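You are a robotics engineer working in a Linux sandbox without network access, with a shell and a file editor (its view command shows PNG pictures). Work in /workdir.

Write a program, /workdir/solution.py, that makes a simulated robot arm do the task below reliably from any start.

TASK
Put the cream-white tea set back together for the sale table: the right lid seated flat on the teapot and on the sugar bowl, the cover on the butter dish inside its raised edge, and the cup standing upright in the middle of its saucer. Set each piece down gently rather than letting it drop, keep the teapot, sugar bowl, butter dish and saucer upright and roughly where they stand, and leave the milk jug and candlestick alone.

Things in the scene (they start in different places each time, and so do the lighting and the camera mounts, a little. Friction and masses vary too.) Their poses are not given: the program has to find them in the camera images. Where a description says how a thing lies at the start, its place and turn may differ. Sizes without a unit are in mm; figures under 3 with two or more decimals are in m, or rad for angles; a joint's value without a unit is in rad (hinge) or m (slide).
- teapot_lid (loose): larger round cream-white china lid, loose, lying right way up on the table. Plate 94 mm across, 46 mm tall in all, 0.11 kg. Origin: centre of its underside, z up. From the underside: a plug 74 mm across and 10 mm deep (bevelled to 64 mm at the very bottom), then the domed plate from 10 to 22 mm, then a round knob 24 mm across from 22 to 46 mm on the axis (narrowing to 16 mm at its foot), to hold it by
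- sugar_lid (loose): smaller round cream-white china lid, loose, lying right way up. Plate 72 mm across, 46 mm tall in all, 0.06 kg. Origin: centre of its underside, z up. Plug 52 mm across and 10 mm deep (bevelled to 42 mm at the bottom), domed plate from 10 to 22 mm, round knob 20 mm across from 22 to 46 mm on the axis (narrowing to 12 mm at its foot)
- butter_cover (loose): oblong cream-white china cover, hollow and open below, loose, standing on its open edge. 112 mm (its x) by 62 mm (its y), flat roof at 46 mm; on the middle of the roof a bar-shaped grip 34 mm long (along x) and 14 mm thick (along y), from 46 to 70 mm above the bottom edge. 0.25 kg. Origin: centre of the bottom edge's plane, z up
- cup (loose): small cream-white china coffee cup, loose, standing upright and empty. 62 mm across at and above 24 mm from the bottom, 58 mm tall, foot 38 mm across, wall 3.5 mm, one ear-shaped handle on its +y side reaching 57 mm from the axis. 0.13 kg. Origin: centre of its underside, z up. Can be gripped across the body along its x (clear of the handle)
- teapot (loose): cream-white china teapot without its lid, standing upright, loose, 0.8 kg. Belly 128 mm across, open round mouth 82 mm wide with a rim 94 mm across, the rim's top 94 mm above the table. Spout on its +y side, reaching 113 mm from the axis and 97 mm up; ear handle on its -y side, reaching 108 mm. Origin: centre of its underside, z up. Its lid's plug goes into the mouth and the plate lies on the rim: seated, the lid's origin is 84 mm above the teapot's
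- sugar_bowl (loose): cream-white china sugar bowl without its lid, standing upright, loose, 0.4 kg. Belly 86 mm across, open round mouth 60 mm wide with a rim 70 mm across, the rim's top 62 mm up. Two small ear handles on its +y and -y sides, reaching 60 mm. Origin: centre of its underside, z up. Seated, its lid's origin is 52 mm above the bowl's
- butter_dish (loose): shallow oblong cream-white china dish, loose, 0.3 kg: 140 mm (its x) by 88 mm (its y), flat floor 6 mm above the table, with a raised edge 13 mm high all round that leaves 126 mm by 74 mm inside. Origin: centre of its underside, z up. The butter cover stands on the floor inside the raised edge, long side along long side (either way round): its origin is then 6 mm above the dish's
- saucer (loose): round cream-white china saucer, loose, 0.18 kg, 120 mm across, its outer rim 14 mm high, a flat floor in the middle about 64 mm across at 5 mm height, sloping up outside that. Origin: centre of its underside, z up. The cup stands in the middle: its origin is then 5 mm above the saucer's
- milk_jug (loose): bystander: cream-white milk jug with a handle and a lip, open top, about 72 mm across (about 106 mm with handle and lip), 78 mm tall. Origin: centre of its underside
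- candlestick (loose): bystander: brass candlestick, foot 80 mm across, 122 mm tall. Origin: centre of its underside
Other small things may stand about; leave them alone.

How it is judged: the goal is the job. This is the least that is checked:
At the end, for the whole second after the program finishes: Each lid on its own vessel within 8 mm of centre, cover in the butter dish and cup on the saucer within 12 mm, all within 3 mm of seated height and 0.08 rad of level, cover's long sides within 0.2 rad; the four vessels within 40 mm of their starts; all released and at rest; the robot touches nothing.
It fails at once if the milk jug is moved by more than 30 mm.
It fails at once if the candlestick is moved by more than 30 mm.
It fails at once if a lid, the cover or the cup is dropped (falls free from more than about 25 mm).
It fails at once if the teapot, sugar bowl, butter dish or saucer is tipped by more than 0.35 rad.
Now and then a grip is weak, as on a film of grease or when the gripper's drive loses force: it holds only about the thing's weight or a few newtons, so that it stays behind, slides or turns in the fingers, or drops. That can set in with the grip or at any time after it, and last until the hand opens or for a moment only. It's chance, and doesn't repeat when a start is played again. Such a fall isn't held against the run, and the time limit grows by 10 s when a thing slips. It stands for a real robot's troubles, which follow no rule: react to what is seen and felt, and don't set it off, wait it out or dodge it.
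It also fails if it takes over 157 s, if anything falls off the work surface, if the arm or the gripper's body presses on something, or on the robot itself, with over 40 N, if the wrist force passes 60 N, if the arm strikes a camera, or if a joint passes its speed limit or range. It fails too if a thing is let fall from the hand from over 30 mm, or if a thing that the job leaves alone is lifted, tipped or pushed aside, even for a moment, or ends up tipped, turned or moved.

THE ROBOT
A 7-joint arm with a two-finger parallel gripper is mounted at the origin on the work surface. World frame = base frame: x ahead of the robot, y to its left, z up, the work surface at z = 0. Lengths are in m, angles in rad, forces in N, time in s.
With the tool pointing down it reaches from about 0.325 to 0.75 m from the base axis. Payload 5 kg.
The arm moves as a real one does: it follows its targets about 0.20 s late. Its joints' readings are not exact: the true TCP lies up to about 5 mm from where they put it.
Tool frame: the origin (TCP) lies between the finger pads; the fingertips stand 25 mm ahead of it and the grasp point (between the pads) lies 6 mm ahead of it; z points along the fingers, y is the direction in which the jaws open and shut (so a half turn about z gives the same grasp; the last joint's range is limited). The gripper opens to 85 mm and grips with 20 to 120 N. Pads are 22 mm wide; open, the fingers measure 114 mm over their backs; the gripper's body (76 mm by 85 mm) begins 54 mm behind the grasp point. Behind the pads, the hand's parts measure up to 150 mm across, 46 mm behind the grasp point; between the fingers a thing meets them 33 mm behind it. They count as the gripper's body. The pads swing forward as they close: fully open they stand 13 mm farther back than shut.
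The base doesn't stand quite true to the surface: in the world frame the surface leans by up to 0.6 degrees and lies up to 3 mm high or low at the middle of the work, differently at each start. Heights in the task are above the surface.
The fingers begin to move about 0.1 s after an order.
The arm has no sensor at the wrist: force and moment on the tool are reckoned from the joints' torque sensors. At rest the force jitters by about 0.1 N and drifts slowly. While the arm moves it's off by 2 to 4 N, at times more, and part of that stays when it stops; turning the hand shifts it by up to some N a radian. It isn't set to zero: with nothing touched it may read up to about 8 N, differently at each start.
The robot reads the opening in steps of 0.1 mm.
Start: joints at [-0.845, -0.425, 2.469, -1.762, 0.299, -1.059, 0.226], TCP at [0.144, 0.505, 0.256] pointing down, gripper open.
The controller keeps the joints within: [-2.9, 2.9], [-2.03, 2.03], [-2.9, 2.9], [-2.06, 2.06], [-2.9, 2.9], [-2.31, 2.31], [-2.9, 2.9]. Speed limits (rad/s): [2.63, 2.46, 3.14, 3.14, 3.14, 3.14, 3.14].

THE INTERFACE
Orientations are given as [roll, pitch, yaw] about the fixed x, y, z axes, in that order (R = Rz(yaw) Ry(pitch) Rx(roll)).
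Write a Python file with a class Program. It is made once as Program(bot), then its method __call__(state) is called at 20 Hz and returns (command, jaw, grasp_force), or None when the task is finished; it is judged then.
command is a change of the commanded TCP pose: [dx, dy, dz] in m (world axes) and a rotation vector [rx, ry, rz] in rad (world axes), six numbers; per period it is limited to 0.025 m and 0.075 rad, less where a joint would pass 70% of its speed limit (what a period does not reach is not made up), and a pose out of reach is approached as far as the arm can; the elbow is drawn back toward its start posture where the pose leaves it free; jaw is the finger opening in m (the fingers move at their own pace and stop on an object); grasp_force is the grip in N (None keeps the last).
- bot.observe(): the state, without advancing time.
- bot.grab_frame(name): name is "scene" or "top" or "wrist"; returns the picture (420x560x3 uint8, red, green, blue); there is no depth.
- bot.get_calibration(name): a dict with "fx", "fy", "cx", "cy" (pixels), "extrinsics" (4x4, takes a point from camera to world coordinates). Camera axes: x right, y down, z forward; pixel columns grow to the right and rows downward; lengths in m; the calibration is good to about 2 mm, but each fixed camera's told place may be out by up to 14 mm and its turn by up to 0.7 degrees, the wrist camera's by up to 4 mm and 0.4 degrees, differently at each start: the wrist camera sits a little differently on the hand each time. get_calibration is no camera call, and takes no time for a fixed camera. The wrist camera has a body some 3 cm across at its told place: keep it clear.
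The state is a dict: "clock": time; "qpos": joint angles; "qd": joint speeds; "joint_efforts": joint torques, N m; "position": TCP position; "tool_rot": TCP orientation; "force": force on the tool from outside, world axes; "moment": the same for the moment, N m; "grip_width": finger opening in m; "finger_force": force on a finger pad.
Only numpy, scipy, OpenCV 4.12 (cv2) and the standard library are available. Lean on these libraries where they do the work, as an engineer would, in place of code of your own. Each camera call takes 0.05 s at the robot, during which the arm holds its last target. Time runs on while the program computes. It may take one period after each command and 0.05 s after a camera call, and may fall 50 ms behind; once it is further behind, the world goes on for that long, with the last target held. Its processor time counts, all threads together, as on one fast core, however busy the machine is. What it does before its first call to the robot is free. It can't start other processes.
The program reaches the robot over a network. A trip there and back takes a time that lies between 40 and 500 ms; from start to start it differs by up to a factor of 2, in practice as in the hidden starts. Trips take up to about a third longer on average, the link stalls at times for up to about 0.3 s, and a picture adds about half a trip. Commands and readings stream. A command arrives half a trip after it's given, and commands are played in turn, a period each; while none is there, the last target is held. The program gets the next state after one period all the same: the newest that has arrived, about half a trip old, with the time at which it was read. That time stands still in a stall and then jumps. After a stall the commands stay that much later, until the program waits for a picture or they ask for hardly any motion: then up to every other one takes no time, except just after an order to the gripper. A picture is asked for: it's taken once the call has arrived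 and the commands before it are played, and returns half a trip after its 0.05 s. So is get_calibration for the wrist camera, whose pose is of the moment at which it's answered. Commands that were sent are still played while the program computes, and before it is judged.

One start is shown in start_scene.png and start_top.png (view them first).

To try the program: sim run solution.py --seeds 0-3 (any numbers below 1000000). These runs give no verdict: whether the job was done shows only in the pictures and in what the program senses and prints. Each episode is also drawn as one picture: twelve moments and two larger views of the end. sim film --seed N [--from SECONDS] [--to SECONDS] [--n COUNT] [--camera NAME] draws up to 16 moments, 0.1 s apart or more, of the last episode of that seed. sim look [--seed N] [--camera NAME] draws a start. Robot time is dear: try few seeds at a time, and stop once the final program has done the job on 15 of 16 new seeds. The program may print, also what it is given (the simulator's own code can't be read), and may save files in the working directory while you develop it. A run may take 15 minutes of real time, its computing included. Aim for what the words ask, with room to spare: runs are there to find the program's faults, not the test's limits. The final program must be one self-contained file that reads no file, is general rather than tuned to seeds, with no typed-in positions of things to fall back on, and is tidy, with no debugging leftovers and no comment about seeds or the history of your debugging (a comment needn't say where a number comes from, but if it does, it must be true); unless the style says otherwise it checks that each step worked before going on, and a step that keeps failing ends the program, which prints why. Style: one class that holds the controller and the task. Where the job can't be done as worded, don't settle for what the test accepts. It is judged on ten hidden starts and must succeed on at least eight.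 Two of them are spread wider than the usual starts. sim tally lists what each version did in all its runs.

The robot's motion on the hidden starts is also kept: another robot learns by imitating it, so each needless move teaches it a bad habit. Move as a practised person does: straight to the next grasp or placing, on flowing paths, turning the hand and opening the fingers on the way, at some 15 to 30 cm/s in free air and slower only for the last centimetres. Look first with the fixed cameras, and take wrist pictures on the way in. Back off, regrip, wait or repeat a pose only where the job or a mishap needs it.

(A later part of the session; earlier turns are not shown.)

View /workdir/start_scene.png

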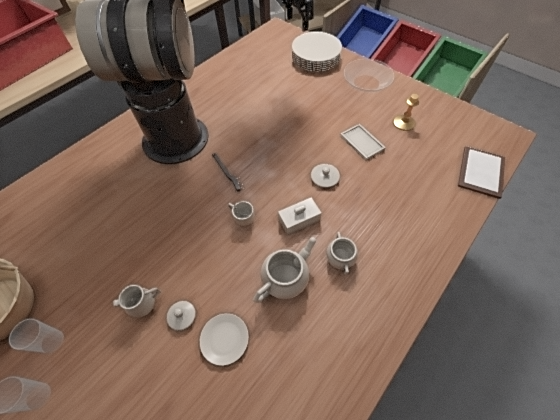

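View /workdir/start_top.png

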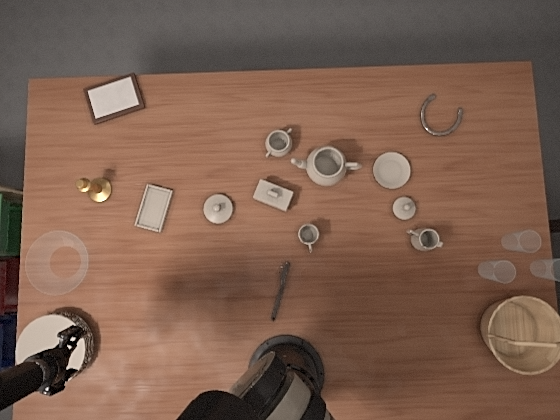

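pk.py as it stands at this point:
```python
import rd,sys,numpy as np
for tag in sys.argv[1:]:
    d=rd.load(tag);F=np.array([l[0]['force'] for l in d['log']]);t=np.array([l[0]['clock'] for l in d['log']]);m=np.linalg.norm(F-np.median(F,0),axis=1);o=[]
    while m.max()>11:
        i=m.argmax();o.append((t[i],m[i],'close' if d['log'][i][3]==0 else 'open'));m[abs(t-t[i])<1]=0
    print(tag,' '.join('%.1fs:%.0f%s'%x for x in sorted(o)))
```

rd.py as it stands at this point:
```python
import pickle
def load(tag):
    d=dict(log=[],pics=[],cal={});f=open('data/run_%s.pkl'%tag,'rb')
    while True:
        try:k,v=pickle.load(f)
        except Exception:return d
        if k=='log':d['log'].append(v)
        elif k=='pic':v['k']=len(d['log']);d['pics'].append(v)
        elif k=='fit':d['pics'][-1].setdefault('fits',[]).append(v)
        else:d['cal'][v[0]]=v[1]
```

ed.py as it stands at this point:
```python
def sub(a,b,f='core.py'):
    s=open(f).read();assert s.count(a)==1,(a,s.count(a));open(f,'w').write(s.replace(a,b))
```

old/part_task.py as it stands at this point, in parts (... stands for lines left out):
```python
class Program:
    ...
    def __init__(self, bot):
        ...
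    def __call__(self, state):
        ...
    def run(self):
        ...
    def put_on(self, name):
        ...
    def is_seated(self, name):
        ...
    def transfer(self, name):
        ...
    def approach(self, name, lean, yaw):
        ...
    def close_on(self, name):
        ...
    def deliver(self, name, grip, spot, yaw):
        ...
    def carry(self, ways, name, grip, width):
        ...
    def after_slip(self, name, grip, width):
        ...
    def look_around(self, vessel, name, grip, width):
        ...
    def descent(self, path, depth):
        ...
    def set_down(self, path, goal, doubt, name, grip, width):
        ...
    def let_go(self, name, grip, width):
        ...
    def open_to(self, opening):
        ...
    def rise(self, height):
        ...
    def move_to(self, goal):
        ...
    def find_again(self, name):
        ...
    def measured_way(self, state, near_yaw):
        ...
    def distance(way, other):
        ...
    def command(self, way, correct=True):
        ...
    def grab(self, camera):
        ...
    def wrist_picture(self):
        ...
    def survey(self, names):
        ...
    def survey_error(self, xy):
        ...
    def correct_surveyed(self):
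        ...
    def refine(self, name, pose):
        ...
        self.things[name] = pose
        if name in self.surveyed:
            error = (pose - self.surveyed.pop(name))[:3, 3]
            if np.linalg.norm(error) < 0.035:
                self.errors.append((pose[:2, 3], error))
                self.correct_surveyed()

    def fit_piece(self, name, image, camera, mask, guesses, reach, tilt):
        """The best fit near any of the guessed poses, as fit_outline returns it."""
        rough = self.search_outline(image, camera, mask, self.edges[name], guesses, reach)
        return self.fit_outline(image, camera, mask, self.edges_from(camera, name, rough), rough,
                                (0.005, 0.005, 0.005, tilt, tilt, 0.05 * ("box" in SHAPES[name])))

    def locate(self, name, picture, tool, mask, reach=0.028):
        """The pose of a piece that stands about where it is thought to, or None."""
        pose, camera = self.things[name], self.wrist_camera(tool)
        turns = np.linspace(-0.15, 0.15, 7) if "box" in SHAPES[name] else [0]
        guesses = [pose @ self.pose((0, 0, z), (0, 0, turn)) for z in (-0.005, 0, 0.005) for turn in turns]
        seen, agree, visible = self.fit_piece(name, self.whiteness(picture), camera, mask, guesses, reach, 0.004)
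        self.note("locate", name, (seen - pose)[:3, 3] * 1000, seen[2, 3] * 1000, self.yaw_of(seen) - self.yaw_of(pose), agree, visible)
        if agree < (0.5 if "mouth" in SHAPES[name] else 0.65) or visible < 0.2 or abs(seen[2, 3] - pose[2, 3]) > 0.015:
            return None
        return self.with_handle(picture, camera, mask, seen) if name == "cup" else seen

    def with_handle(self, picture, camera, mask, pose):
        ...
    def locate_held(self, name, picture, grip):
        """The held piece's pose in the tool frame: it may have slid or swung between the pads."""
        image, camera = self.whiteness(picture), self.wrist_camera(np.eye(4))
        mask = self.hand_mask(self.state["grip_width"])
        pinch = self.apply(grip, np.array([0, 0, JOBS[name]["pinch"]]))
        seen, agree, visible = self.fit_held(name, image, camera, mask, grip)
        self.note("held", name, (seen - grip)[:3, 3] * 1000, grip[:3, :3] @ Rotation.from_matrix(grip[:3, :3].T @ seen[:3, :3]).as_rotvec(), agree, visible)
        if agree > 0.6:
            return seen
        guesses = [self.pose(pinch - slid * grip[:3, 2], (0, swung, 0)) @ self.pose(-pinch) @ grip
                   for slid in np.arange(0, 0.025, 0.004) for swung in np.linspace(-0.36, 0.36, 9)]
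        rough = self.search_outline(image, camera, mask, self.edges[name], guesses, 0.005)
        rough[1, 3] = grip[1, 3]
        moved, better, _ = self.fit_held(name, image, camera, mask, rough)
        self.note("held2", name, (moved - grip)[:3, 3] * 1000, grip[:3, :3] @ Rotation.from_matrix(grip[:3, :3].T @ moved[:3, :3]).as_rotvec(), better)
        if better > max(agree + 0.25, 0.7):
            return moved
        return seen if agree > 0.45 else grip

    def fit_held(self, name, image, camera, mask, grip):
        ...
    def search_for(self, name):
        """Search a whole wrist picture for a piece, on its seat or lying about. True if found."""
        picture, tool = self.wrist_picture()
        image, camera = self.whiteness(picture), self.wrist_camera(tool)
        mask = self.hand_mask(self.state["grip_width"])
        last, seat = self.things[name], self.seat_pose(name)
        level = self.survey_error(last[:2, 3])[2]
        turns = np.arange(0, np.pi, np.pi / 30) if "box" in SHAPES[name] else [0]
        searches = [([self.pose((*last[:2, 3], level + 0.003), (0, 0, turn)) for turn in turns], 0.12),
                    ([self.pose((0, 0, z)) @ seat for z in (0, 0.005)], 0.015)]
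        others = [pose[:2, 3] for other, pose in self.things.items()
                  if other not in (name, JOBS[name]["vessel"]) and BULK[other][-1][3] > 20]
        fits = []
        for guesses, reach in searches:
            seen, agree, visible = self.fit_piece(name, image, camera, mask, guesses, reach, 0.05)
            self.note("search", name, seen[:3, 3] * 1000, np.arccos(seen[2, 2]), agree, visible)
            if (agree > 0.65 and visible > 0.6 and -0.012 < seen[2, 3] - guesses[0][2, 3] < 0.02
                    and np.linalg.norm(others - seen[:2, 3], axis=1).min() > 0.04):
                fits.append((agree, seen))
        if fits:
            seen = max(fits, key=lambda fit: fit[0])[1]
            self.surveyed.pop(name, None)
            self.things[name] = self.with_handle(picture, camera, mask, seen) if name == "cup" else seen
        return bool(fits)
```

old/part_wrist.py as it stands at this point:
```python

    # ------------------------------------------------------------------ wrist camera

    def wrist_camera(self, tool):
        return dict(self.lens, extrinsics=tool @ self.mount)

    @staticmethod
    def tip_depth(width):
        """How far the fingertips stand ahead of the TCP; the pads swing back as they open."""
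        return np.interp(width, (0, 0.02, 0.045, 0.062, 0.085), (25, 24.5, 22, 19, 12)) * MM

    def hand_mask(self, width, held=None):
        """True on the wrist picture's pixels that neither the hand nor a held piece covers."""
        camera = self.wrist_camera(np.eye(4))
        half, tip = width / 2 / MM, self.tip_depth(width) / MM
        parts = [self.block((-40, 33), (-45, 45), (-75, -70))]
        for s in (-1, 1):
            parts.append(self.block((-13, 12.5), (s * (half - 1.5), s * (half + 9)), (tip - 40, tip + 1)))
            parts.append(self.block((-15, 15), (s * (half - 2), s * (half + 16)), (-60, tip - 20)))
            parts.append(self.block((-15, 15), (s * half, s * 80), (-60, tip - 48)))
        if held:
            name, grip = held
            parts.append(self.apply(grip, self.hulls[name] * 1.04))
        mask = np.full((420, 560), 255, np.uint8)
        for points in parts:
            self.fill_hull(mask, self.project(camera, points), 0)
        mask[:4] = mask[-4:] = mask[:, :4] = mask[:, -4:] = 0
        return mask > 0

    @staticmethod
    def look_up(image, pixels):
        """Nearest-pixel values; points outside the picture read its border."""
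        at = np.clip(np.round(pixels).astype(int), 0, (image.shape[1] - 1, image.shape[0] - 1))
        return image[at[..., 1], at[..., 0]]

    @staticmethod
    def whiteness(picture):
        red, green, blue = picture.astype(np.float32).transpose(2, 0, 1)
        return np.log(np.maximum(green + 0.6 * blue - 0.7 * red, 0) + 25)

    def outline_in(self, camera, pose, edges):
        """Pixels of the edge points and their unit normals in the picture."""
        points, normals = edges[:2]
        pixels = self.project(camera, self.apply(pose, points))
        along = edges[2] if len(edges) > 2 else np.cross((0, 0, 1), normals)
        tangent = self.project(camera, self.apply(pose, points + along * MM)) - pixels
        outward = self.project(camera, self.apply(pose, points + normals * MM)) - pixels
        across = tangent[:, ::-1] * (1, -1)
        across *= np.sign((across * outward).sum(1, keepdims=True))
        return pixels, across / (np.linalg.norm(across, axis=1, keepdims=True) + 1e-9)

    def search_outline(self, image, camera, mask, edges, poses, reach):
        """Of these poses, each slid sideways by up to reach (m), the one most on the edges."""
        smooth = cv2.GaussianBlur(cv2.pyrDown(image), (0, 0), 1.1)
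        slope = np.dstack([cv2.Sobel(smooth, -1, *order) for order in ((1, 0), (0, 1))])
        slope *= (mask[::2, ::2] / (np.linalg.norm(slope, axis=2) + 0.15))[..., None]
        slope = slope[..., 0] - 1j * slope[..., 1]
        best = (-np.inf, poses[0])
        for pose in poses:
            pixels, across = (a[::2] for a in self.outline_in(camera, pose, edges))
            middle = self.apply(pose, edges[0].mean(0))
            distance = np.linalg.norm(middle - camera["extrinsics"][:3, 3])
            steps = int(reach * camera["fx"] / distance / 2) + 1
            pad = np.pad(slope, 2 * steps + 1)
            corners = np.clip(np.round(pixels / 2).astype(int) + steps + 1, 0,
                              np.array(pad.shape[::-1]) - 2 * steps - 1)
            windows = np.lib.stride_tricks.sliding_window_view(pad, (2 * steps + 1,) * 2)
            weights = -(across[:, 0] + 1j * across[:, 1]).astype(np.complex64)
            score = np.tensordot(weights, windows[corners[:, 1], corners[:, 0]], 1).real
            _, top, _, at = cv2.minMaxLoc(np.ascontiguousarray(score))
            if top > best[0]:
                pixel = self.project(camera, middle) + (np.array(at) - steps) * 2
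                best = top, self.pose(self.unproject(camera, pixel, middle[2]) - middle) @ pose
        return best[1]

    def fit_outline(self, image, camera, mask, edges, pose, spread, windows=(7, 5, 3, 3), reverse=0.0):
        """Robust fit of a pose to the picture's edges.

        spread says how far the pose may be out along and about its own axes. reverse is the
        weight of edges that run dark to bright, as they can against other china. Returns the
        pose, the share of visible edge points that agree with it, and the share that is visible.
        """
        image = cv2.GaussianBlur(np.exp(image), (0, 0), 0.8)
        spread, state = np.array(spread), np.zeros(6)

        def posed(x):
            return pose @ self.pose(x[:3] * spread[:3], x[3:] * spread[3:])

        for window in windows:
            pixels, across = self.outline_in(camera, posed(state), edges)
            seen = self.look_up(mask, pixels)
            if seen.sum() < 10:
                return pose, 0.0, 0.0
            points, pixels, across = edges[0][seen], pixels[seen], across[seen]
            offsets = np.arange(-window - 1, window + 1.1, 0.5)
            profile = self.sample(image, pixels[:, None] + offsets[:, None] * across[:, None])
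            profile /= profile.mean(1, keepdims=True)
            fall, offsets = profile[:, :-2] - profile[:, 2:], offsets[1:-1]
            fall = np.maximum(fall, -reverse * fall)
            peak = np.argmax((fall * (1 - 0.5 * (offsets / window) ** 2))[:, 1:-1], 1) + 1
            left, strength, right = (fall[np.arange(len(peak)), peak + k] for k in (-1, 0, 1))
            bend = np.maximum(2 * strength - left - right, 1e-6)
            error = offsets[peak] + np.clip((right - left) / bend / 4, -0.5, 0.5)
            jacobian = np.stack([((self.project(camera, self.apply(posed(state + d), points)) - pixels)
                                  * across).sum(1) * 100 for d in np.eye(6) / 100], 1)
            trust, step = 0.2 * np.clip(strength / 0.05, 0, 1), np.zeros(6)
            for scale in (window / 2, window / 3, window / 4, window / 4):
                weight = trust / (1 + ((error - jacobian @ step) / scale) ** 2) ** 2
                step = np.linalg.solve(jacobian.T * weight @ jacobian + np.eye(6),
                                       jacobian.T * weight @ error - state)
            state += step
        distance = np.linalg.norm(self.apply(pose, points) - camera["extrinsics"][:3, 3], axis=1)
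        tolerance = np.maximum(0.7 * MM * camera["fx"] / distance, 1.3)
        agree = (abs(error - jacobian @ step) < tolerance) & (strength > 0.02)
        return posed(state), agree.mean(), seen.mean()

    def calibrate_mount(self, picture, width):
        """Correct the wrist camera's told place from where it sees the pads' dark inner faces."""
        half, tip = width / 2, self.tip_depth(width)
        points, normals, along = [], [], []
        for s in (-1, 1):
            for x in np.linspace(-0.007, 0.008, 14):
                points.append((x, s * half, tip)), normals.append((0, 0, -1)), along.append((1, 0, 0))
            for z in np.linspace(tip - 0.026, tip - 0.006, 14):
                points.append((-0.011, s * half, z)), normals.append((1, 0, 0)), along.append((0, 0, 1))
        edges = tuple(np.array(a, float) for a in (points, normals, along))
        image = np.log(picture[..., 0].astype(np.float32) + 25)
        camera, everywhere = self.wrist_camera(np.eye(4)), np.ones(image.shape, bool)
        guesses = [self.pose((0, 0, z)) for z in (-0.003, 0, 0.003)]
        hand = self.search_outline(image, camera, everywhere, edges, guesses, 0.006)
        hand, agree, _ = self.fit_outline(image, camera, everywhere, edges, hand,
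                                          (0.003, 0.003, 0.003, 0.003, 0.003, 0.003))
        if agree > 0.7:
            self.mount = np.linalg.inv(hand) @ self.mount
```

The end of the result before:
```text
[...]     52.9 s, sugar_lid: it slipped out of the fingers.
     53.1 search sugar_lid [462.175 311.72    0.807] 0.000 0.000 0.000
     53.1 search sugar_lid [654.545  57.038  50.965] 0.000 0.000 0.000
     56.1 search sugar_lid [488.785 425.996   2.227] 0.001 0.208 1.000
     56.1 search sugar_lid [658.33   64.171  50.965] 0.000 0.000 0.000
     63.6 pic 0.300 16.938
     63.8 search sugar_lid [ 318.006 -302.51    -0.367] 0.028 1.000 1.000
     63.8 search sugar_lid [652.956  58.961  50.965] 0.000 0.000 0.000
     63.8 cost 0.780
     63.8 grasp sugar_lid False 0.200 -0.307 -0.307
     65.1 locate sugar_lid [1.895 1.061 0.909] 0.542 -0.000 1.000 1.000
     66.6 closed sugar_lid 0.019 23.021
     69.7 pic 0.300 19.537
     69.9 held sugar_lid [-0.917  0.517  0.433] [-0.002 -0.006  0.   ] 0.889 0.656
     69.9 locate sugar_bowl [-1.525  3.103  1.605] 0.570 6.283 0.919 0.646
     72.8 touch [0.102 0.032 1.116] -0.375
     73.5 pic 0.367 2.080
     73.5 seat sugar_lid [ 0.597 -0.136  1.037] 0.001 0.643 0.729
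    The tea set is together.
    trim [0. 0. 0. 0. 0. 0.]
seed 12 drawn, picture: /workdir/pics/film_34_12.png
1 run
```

```bash
cd /workdir && python3 pk.py 27737; cat > shd.py <<'E'
import rd,sys,cv2,numpy as np
o=[]
for tag in sys.argv[1:]:
  for p in rd.load(tag)['pics'][3:]:
    if 'fits' in p and len(p['fits'][-1][0])==132:
        im=cv2.resize(p['im'][:330,60:500,::-1],None,fx=1.25,fy=1.25,interpolation=cv2.INTER_CUBIC);px,m,r=p['fits'][-1][:3]
        for u,v in zip(px,m): cv2.circle(im,tuple((((u-(60,0))+.5)*1.25*16-8).astype(int)),16,(0,200,0) if v else (0,0,255),-1,shift=4)
        cv2.putText(im,'%s %.1f a%.2f z%.1f'%(tag,p['st']['clock'],r[1],r[0][2,3]*1e3),(5,400),0,.7,(255,255,255),2);o.append(im)
o+=[o[0]*0]*(-len(o)%3)
cv2.imwrite('m.png',np.vstack([np.hstack(o[i:i+3]) for i in range(0,len(o),3)]))
E
python3 shd.py 27737 55761 27112 06295 02987 76548 90473
```

View /workdir/m.png

```text
27737 4.6s:20close 9.2s:24close 18.3s:16close 24.3s:19close 32.6s:15open 37.4s:25close 43.1s:31close 47.1s:18open 51.5s:14close 66.6s:13close
```

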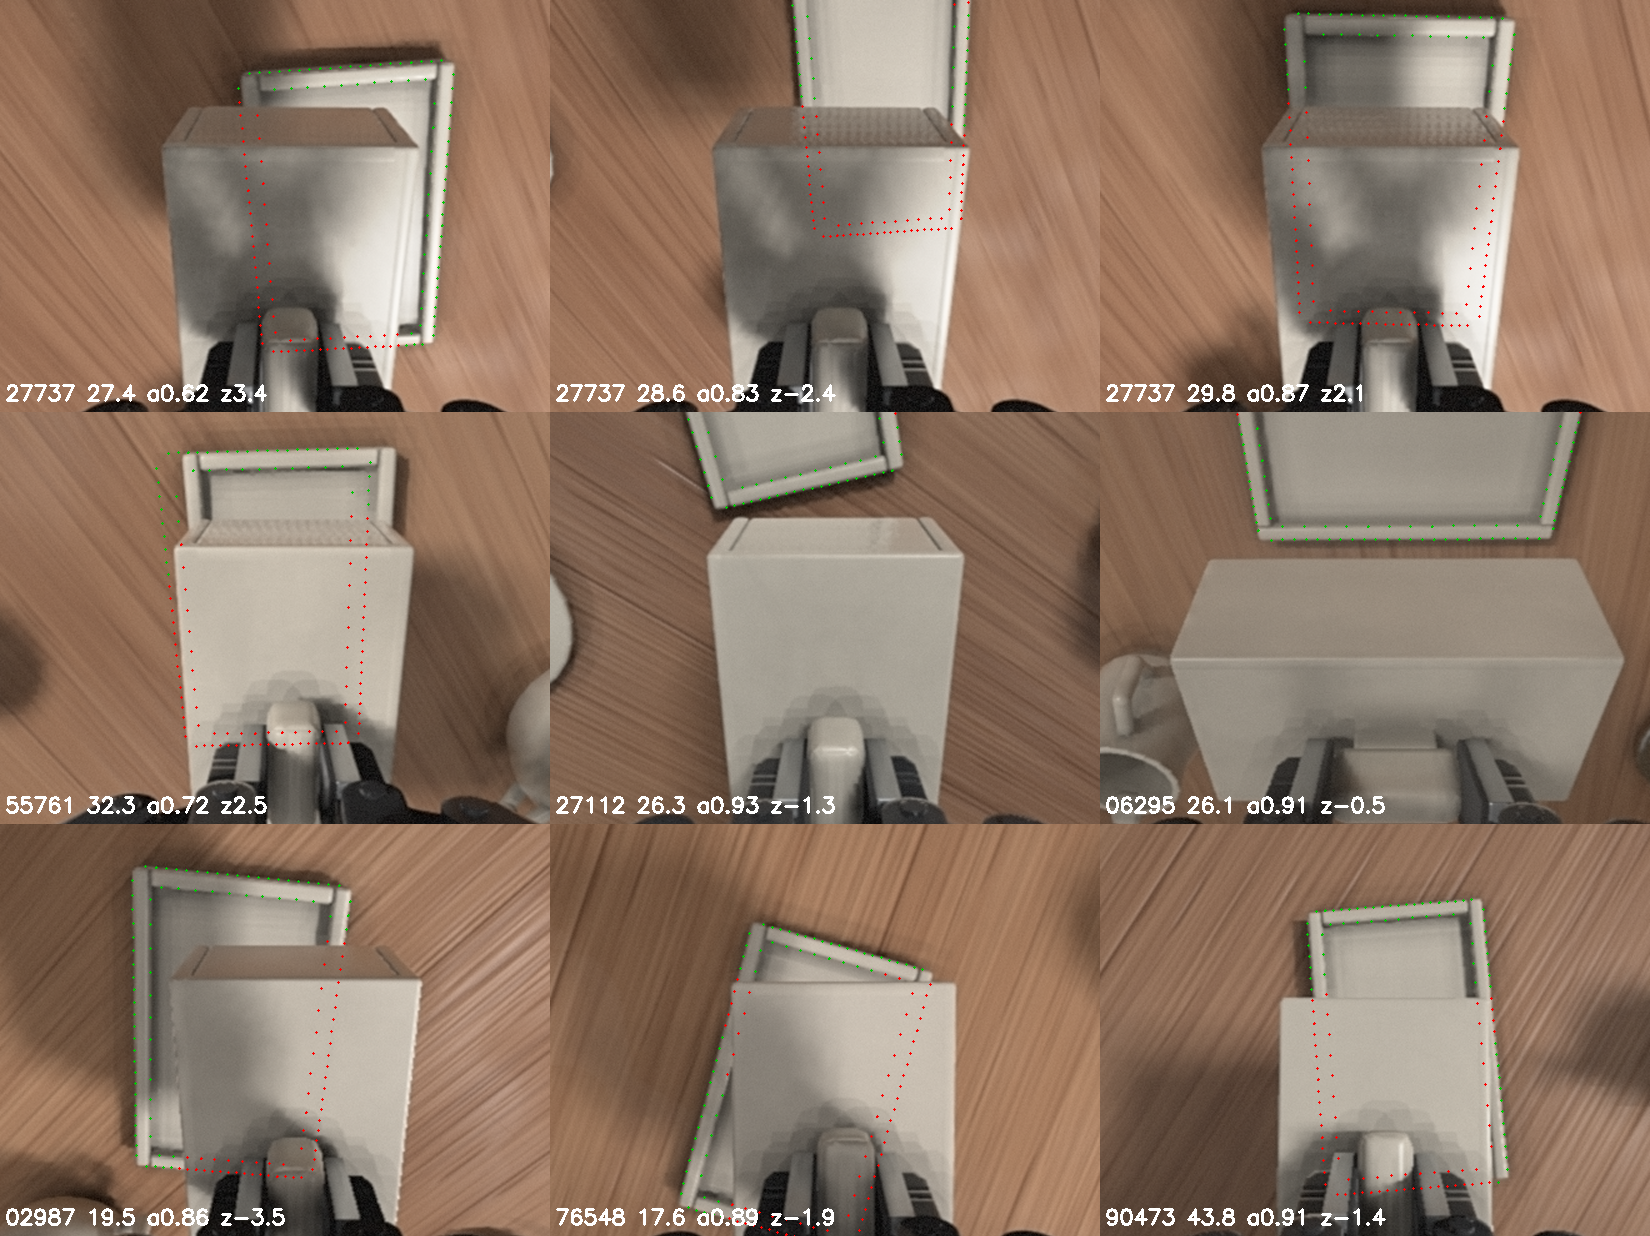

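```bash
cd /workdir && cat > tdish.py <<'E'
import rd,sys,pickle,os
exec(open('core.py').read())
np.set_printoptions(precision=1,suppress=True,linewidth=190)
notes=[];Program.note=lambda s,*a:notes.append(a)
p=Program(None)
if not os.path.exists('dish.pkl') or len(sys.argv)>1:
    C=[]
    for tag in sys.argv[1:]:
        d=rd.load(tag)
        for x in d['pics'][3:]:
            if 'fits' in x and len(x['fits'][-1][0])==132 and len(x['fits'])>1:
                piv=x['fits'][0][2][0];g=piv.copy()
                p.lens=d['cal']['wrist'];p.mount=x['mount'];p.state=x['st']
                # rebuild the grip from the pivot and the logged outline
                best=None
                k=next(y for y in d['pics'][::-1] if y['k']<x['k'] and 'fits' in y and y['st']['finger_force']<5)
                L=d['log'];c=next(L[i][0] for i in range(k['k'],len(L)) if L[i][0]['finger_force']>14)
                g=np.linalg.inv(p.tool_pose(p.measured_way(c,0)))@k['fits'][0][2][0];g=p.pose((0,-p.apply(g,np.array([0,0,.06]))[1],0))@g
                g=p.locate_held('butter_cover',x['im'],g)
                C.append(dict(tag=tag,im=x['im'],cam=x['fits'][-1][3],lens=p.lens,mount=p.mount,mask=p.hand_mask(x['st']['grip_width'],('butter_cover',g)),pose=x['fits'][-1][2][0]))
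    pickle.dump(C,open('dish.pkl','wb'))
C=pickle.load(open('dish.pkl','rb'));rng=np.random.default_rng(0);o=[]
for c in C:
    p.lens=c['lens'];p.mount=c['mount'];tool=c['cam']['extrinsics']@np.linalg.inv(p.mount);R=[]
    for i in range(12):
        p.things={'butter_dish':c['pose']@p.pose(rng.normal(0,(.006,.006,.002)),(0,0,rng.normal(0,.03)))};p.heights=[];p.on_table=lambda n,s,c:s
        s=p.locate('butter_dish',c['im'],tool,c['mask']);a=notes[-1]
        q=np.linalg.inv(c['pose'])@s if s is not None else None
        R.append(np.r_[q[:3,3]*1e3,p.yaw_of(q)*100,a[5]*100] if s is not None else np.r_[[np.nan]*4,a[5]*100])
        if s is not None:last=s
    R=np.array(R);print(c['tag'],'none',np.isnan(R[:,0]).sum(),'min',np.nanmin(R,0),'max',np.nanmax(R,0),'vis %.2f'%a[6])
E
python3 tdish.py 27737 55761 27112 06295 02987 76548 90473 78154 49676 19805 46952 25741
```

View /workdir/pics/film_29_5.png

```text
27737 none 6 min [-2.3 -1.3 -4.5 -0.  53.5] max [-1.5 -0.7 -2.4  0.  76.1] vis 0.54
27737 none 0 min [-0.2 -0.5 -1.8 -0.8 80. ] max [ 0.1  0.4  1.1  0.8 86.7] vis 0.34
55761 none 0 min [ -0.2 -11.3  -3.4   0.1  90. ] max [  0.  -10.7   0.3   0.6  92.7] vis 0.31
27112 none 0 min [-0.3 -0.1 -1.6  0.  84.4] max [ 0.3  0.4  1.6  0.3 97.8] vis 0.34
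06295 none 0 min [-0.  -0.1 -0.2 -0.1 90.8] max [ 0.   0.2  0.4  0.  92.1] vis 0.58
02987 none 0 min [-0.1 -0.6 -3.1 -1.3 77.6] max [ 0.6  0.3  1.2  0.2 88.2] vis 0.58
76548 none 0 min [-0.  -0.1 -0.2 -0.1 90.2] max [ 0.1  0.2  1.   0.2 91.8] vis 0.46
90473 none 0 min [-1.2 -0.2 -3.  -0.2 87.7] max [ 0.5  0.6  1.1  0.2 96.9] vis 0.49
78154 none 0 min [-0.2 -0.1 -0.5 -0.1 71. ] max [ 2.3  1.4  7.6  0.1 88.9] vis 0.47
49676 none 0 min [ 0.1 -0.1 -0.8 -0.2 86.1] max [ 0.1  0.1 -0.3 -0.  88.6] vis 0.60
19805 none 0 min [-6.5 -1.7 -6.7 -0.2 74.7] max [ 0.4  0.5  1.1  0.1 98.6] vis 0.57
46952 none 0 min [-0.3 -0.1 -1.1 -0.3 89.6] max [ 0.   0.5  1.5 -0.  96.1] vis 0.58
```

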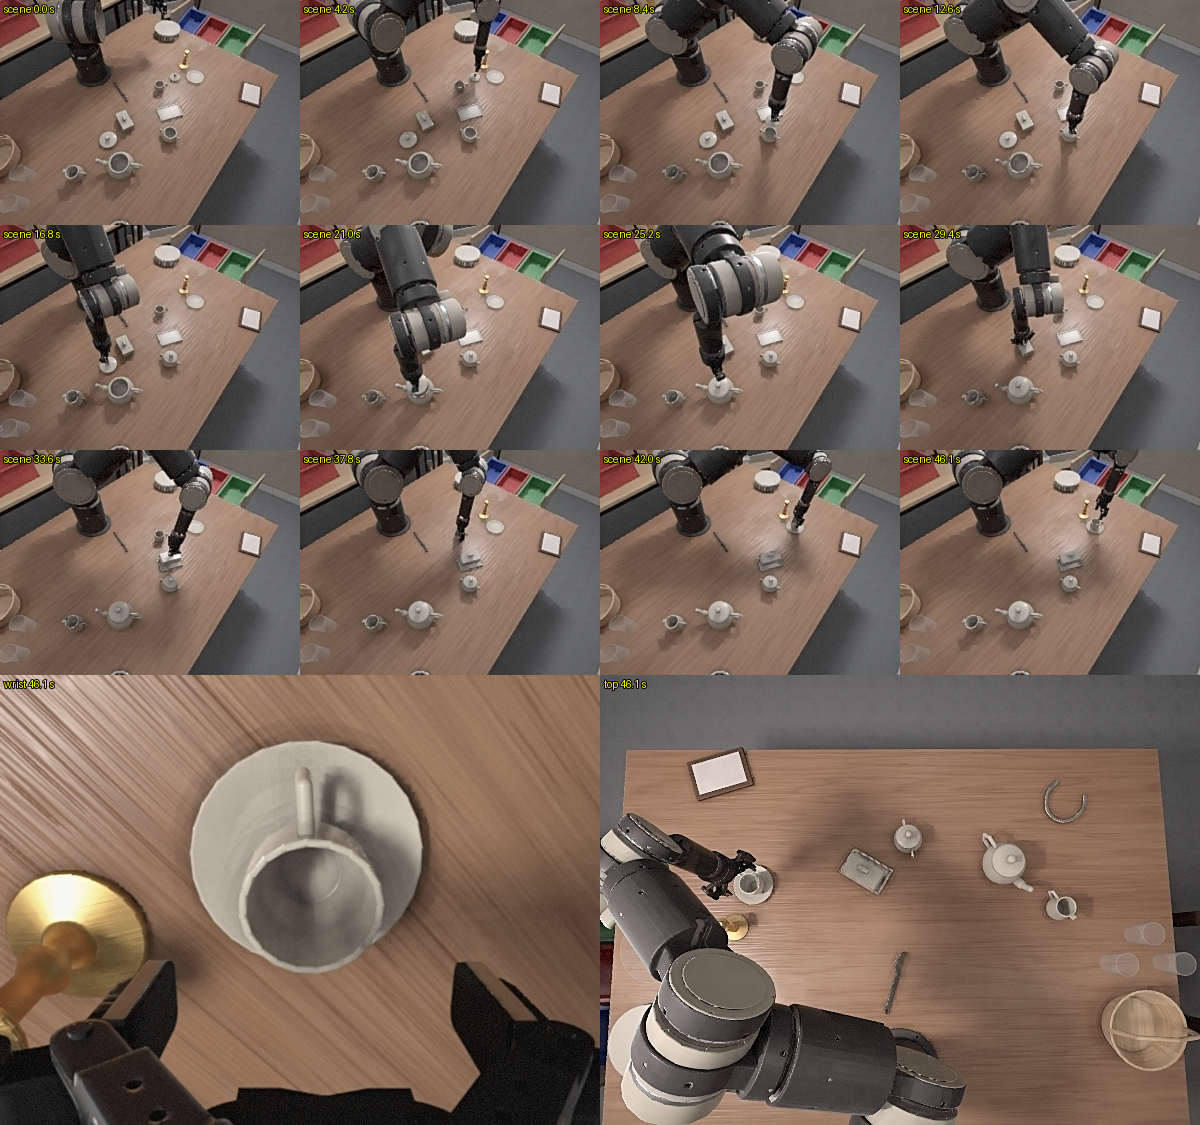

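```bash
cd /workdir && cat > t5.py <<'E'
import rd,sys,pickle,os
exec(open('core.py').read())
np.set_printoptions(precision=1,suppress=True,linewidth=190)
p=Program(None);c=pickle.load(open('dish.pkl','rb'))[2];p.lens=c['lens'];p.mount=c['mount']
x=[x for x in rd.load('55761')['pics'] if abs(x['st']['clock']-32.3)<.1][0];rough=x['fits'][-1][4][0]
print((np.linalg.inv(c['pose'])@rough)[:3,3]*1e3)
init=p.pose(-np.array([-6.244,5.174,4.406])*1e-3)@c['pose']@p.pose((0,0,0),(0,0,-.019))
print((np.linalg.inv(c['pose'])@init)[:3,3]*1e3)
im=p.whiteness(c['im'])
for z in (-.005,0,.005):
  for t in (-.05,0,.05):
    r=p.search_outline(im,c['cam'],c['mask'],p.edges['butter_dish'],[init@p.pose((0,0,z),(0,0,t))],.028);print(z,t,(np.linalg.inv(c['pose'])@r)[:3,3]*1e3)
g=lambda a:cv2.cvtColor(cv2.normalize(a,None,0,255,32).astype(np.uint8),8)
cv2.imwrite('m.png',np.hstack([g(im),g(-p.redness(c['im']).clip(0,.25)),(c['im'][...,::-1]*(.5+.5*c['mask'][...,None])).astype(np.uint8)]))
E
python3 t5.py
```

View /workdir/m.png

```text
[0.3 1.1 0.6]
[-1.1 -8.  -4.4]
-0.005 -0.05 [ 1.4 -6.9 -9.4]
-0.005 0 [ 1.3 -9.3 -9.4]
-0.005 0.05 [  0.  -12.8  -9.4]
0 -0.05 [ 1.3 -8.1 -4.4]
0 0 [ 0.4  2.5 -4.4]
0 0.05 [ -0.  -12.7  -4.4]
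0.005 -0.05 [ 1.3 -8.1  0.6]
0.005 0 [0.3 1.1 0.6]
0.005 0.05 [  1.2 -12.7   0.6]
```

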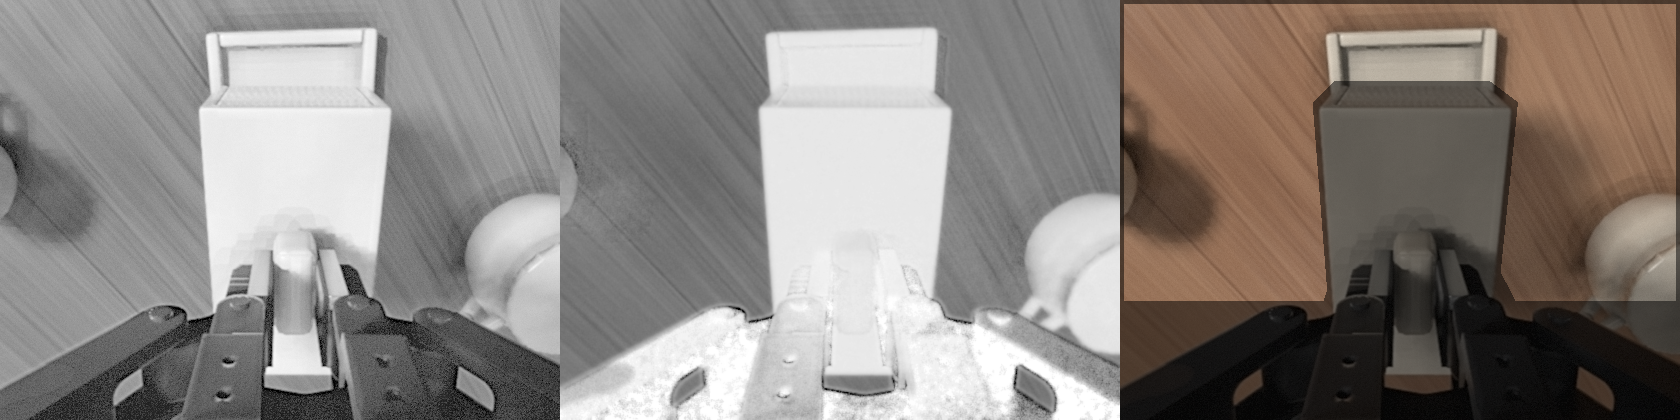

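```bash
cd /workdir && python3 - <<'E'
from ed import sub
sub('''    def fit_piece(self, name, image, camera, mask, guesses, reach, tilt):
        """The best fit near any of the guessed poses, as fit_outline returns it."""
        rough = self.search_outline(image, camera, mask, self.edges[name], guesses, reach)
''','''    def fit_piece(self, name, picture, camera, mask, guesses, reach, tilt):
        """The best fit near any of the guessed poses, as fit_outline returns it."""
        image = self.whiteness(picture)
        cues = [image] if "mouth" in SHAPES[name] else [image, -2 * self.redness(picture)]
        clear = cv2.erode(mask.astype(np.uint8), np.ones((13, 13))) > 0
        rough = self.search_outline(cues, camera, clear, self.edges[name], guesses, reach)
''')
sub("self.fit_piece(name, self.whiteness(picture), camera","self.fit_piece(name, picture, camera")
sub("self.fit_piece(name, image, camera, mask, guesses, reach, 0.05)","self.fit_piece(name, picture, camera, mask, guesses, reach, 0.05)")
sub('''        image, camera = self.whiteness(picture), self.wrist_camera(tool)
        mask = self.hand_mask(self.state["grip_width"])
        last''','''        camera, mask = self.wrist_camera(tool), self.hand_mask(self.state["grip_width"])
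        last''')
sub("self.search_outline(image, camera, mask, self.edges[name], guesses, 0.005)","self.search_outline([image], camera, mask, self.edges[name], guesses, 0.005)")
sub("self.search_outline(image, camera, everywhere","self.search_outline([image], camera, everywhere")
sub('''    def search_outline(self, image, camera, mask, edges, poses, reach):
        """Of these poses, each slid sideways by up to reach (m), the one most on the edges."""
        smooth = cv2.GaussianBlur(cv2.pyrDown(image), (0, 0), 1.1)
        slope = np.dstack([cv2.Sobel(smooth, -1, *order) for order in ((1, 0), (0, 1))])
        slope *= (mask[::2, ::2] / (np.linalg.norm(slope, axis=2) + 0.15))[..., None]
        slope = slope[..., 0] - 1j * slope[..., 1]
''','''    def search_outline(self, images, camera, mask, edges, poses, reach):
        """Of these poses, each slid sideways by up to reach (m), the one most on the images' edges."""
        slope = 0
        for image in images:
            smooth = cv2.GaussianBlur(cv2.pyrDown(image), (0, 0), 1.1)
            gradient = cv2.Sobel(smooth, -1, 1, 0) - 1j * cv2.Sobel(smooth, -1, 0, 1)
            slope += mask[::2, ::2] * gradient / (abs(gradient) + 0.15)
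''')
E
python3 tdish.py; sed -i 's/p.search_outline(im,/p.search_outline([im,-2*p.redness(c["im"])],/' t5.py; python3 t5.py
```

```text
27737 none 7 min [-2.  -1.  -3.5 -0.  53.5] max [-1.5 -0.7 -2.4  0.1 76.1] vis 0.54
27737 none 0 min [ 0.  -0.7 -1.   0.6 80. ] max [ 0.3 -0.3  1.9  1.1 86.7] vis 0.34
55761 none 0 min [ -0.5 -12.5  -9.9  -0.1  82.9] max [  0.1 -10.4   2.6   0.4  95.1] vis 0.31
27112 none 0 min [-0.3 -0.7 -1.7 -0.5 80. ] max [ 0.5  0.6  3.3  0.8 97.8] vis 0.34
06295 none 0 min [-0.  -0.1 -0.2 -0.1 90.8] max [ 0.   0.2  0.4  0.  90.8] vis 0.58
02987 none 0 min [-0.2 -0.1 -1.4 -0.2 81.6] max [ 0.2  0.3  1.4  0.2 88.2] vis 0.58
76548 none 0 min [-0.  -0.1 -0.3 -0.1 88.5] max [ 0.1  0.2  1.   0.2 91.8] vis 0.46
90473 none 0 min [-1.4 -1.6 -3.5 -0.3 75.8] max [ 2.7  0.7  6.8  0.3 96.9] vis 0.49
78154 none 0 min [-2.  -1.1 -6.4 -0.3 75.4] max [ 1.2  0.7  3.8  0.1 88.9] vis 0.48
49676 none 0 min [ 0.1 -0.1 -0.9 -0.2 86.1] max [ 0.1  0.1 -0.3 -0.  88.6] vis 0.60
19805 none 0 min [-6.6 -1.8 -7.  -0.2 76. ] max [-0.1  0.2 -0.2 -0.  98.6] vis 0.57
46952 none 0 min [-0.2 -0.2 -1.5 -0.3 88.3] max [ 0.   0.2  0.4  0.  93.5] vis 0.58
[0.3 1.1 0.6]
[-1.1 -8.  -4.4]
-0.005 -0.05 [ 1.4 -6.9 -9.4]
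-0.005 0 [ 1.3 -9.3 -9.4]
-0.005 0.05 [  0.  -12.8  -9.4]
0 -0.05 [ 1.4 -6.9 -4.4]
0 0 [ 0.4  2.5 -4.4]
0 0.05 [ -0.  -12.7  -4.4]
0.005 -0.05 [ 1.3 -6.9  0.6]
0.005 0 [0.3 1.1 0.6]
0.005 0.05 [  1.2 -12.7   0.6]
```

```bash
cd /workdir && python3 - <<'E'
from ed import sub
sub("guesses = [pose @ self.pose((0, 0, z), (0, 0, turn)) for z in (-0.005, 0, 0.005) for turn in turns]","guesses = [pose @ self.pose((0, 0, 0), (0, 0, turn)) for turn in turns]")
sub("np.linspace(-0.15, 0.15, 7) if","np.linspace(-0.15, 0.15, 13) if")
E
python3 - <<'E'
import pickle
C=pickle.load(open('/workdir/dish.pkl','rb'))
import numpy as np
T=np.eye(4);T[:3,3]=(0,-.011,-.003);C[2]['pose']=C[2]['pose']@T
T=np.eye(4);T[:3,3]=(-.002,-.001,-.003);C[0]['pose']=C[0]['pose']@T
pickle.dump(C,open('/workdir/dish.pkl','wb'))
E
python3 tdish.py; echo; sed 's/^p=Program(None)/p=Program(None);p.edges["butter_dish"]=tuple(a[:88] for a in p.edges["butter_dish"])/' tdish.py > t6.py; python3 t6.py
```

```text
27737 none 2 min [-0.2 -0.2 -1.  -0.1 57.7] max [ 0.7  0.2  0.4  0.  76.1] vis 0.54
27737 none 0 min [ 0.  -0.6 -0.8  0.6 82.2] max [ 0.1 -0.3  0.2  1.  86.7] vis 0.34
55761 none 0 min [-0.4 -1.  -4.8 -0.1 87.8] max [-0.   0.4  2.2  0.3 92.7] vis 0.30
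27112 none 0 min [-0.3 -0.2 -1.6 -0.4 91.1] max [ 0.1  0.4  0.7  0.5 97.8] vis 0.34
06295 none 0 min [-0.  -0.1 -0.2 -0.1 90.8] max [ 0.   0.1  0.2  0.  90.8] vis 0.58
02987 none 0 min [-0.1 -0.  -0.4 -0.1 81.6] max [ 0.1  0.2  0.8  0.1 88.2] vis 0.58
76548 none 0 min [-0.  -0.1 -0.3  0.  88.5] max [-0.  -0.   0.   0.2 90.2] vis 0.46
90473 none 0 min [-1.3  0.2 -3.2  0.1 95.4] max [-0.3  0.6 -0.8  0.2 96.9] vis 0.49
78154 none 0 min [-0.4 -0.1 -1.2 -0.2 85.7] max [ 0.3  0.2  1.   0.  88.9] vis 0.47
49676 none 0 min [ 0.1 -0.3 -1.2 -0.1 87.3] max [ 0.1 -0.  -0.6 -0.  89.9] vis 0.60
19805 none 0 min [-6.2 -1.6 -6.4 -0.1 76. ] max [-0.1  0.2  0.   0.  98.6] vis 0.57
46952 none 0 min [-0.1 -0.1 -1.1 -0.2 88.3] max [ 0.   0.1 -0.1 -0.  92.2] vis 0.58

27737 none 0 min [-0.2 -0.5 -2.2 -0.  93.8] max [ 2.   0.2  0.2  0.1 97.9] vis 0.55
27737 none 0 min [-0.3 -0.6 -0.9 -0.8 77.4] max [ 0.2  0.4  0.4  1.1 93.5] vis 0.35
55761 none 0 min [-0.4  0.2 -4.5 -0.1 85.7] max [ -0.1   1.3   2.    0.2 100. ] vis 0.32
27112 none 0 min [ -0.3  -0.3  -2.5  -0.5 100. ] max [  0.2   0.7   0.7   0.4 100. ] vis 0.34
06295 none 0 min [ -0.   -0.2  -0.3  -0.2 100. ] max [  0.    0.    0.   -0.1 100. ] vis 0.57
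02987 none 0 min [ 0.3 -0.  -1.1 -0.4 98. ] max [  0.6   0.1   0.   -0.  100. ] vis 0.58
76548 none 0 min [ -0.   -0.1  -0.4  -0.  100. ] max [  0.    0.   -0.    0.1 100. ] vis 0.50
90473 none 0 min [-1.2  0.2 -3.3  0.1 97.9] max [ -0.2   0.7  -0.9   0.2 100. ] vis 0.55
78154 none 0 min [ -0.3  -0.2  -1.2  -0.2 100. ] max [  0.2   0.1   0.5   0.  100. ] vis 0.52
49676 none 0 min [  0.   -0.3  -1.5  -0.1 100. ] max [  0.1  -0.   -0.7   0.  100. ] vis 0.60
19805 none 0 min [ -0.7  -0.1  -1.3  -0.1 100. ] max [ -0.2   0.2  -0.3   0.  100. ] vis 0.59
46952 none 0 min [-0.2 -0.1 -1.1 -0.2 98.1] max [ -0.    0.   -0.2   0.  100. ] vis 0.59
```

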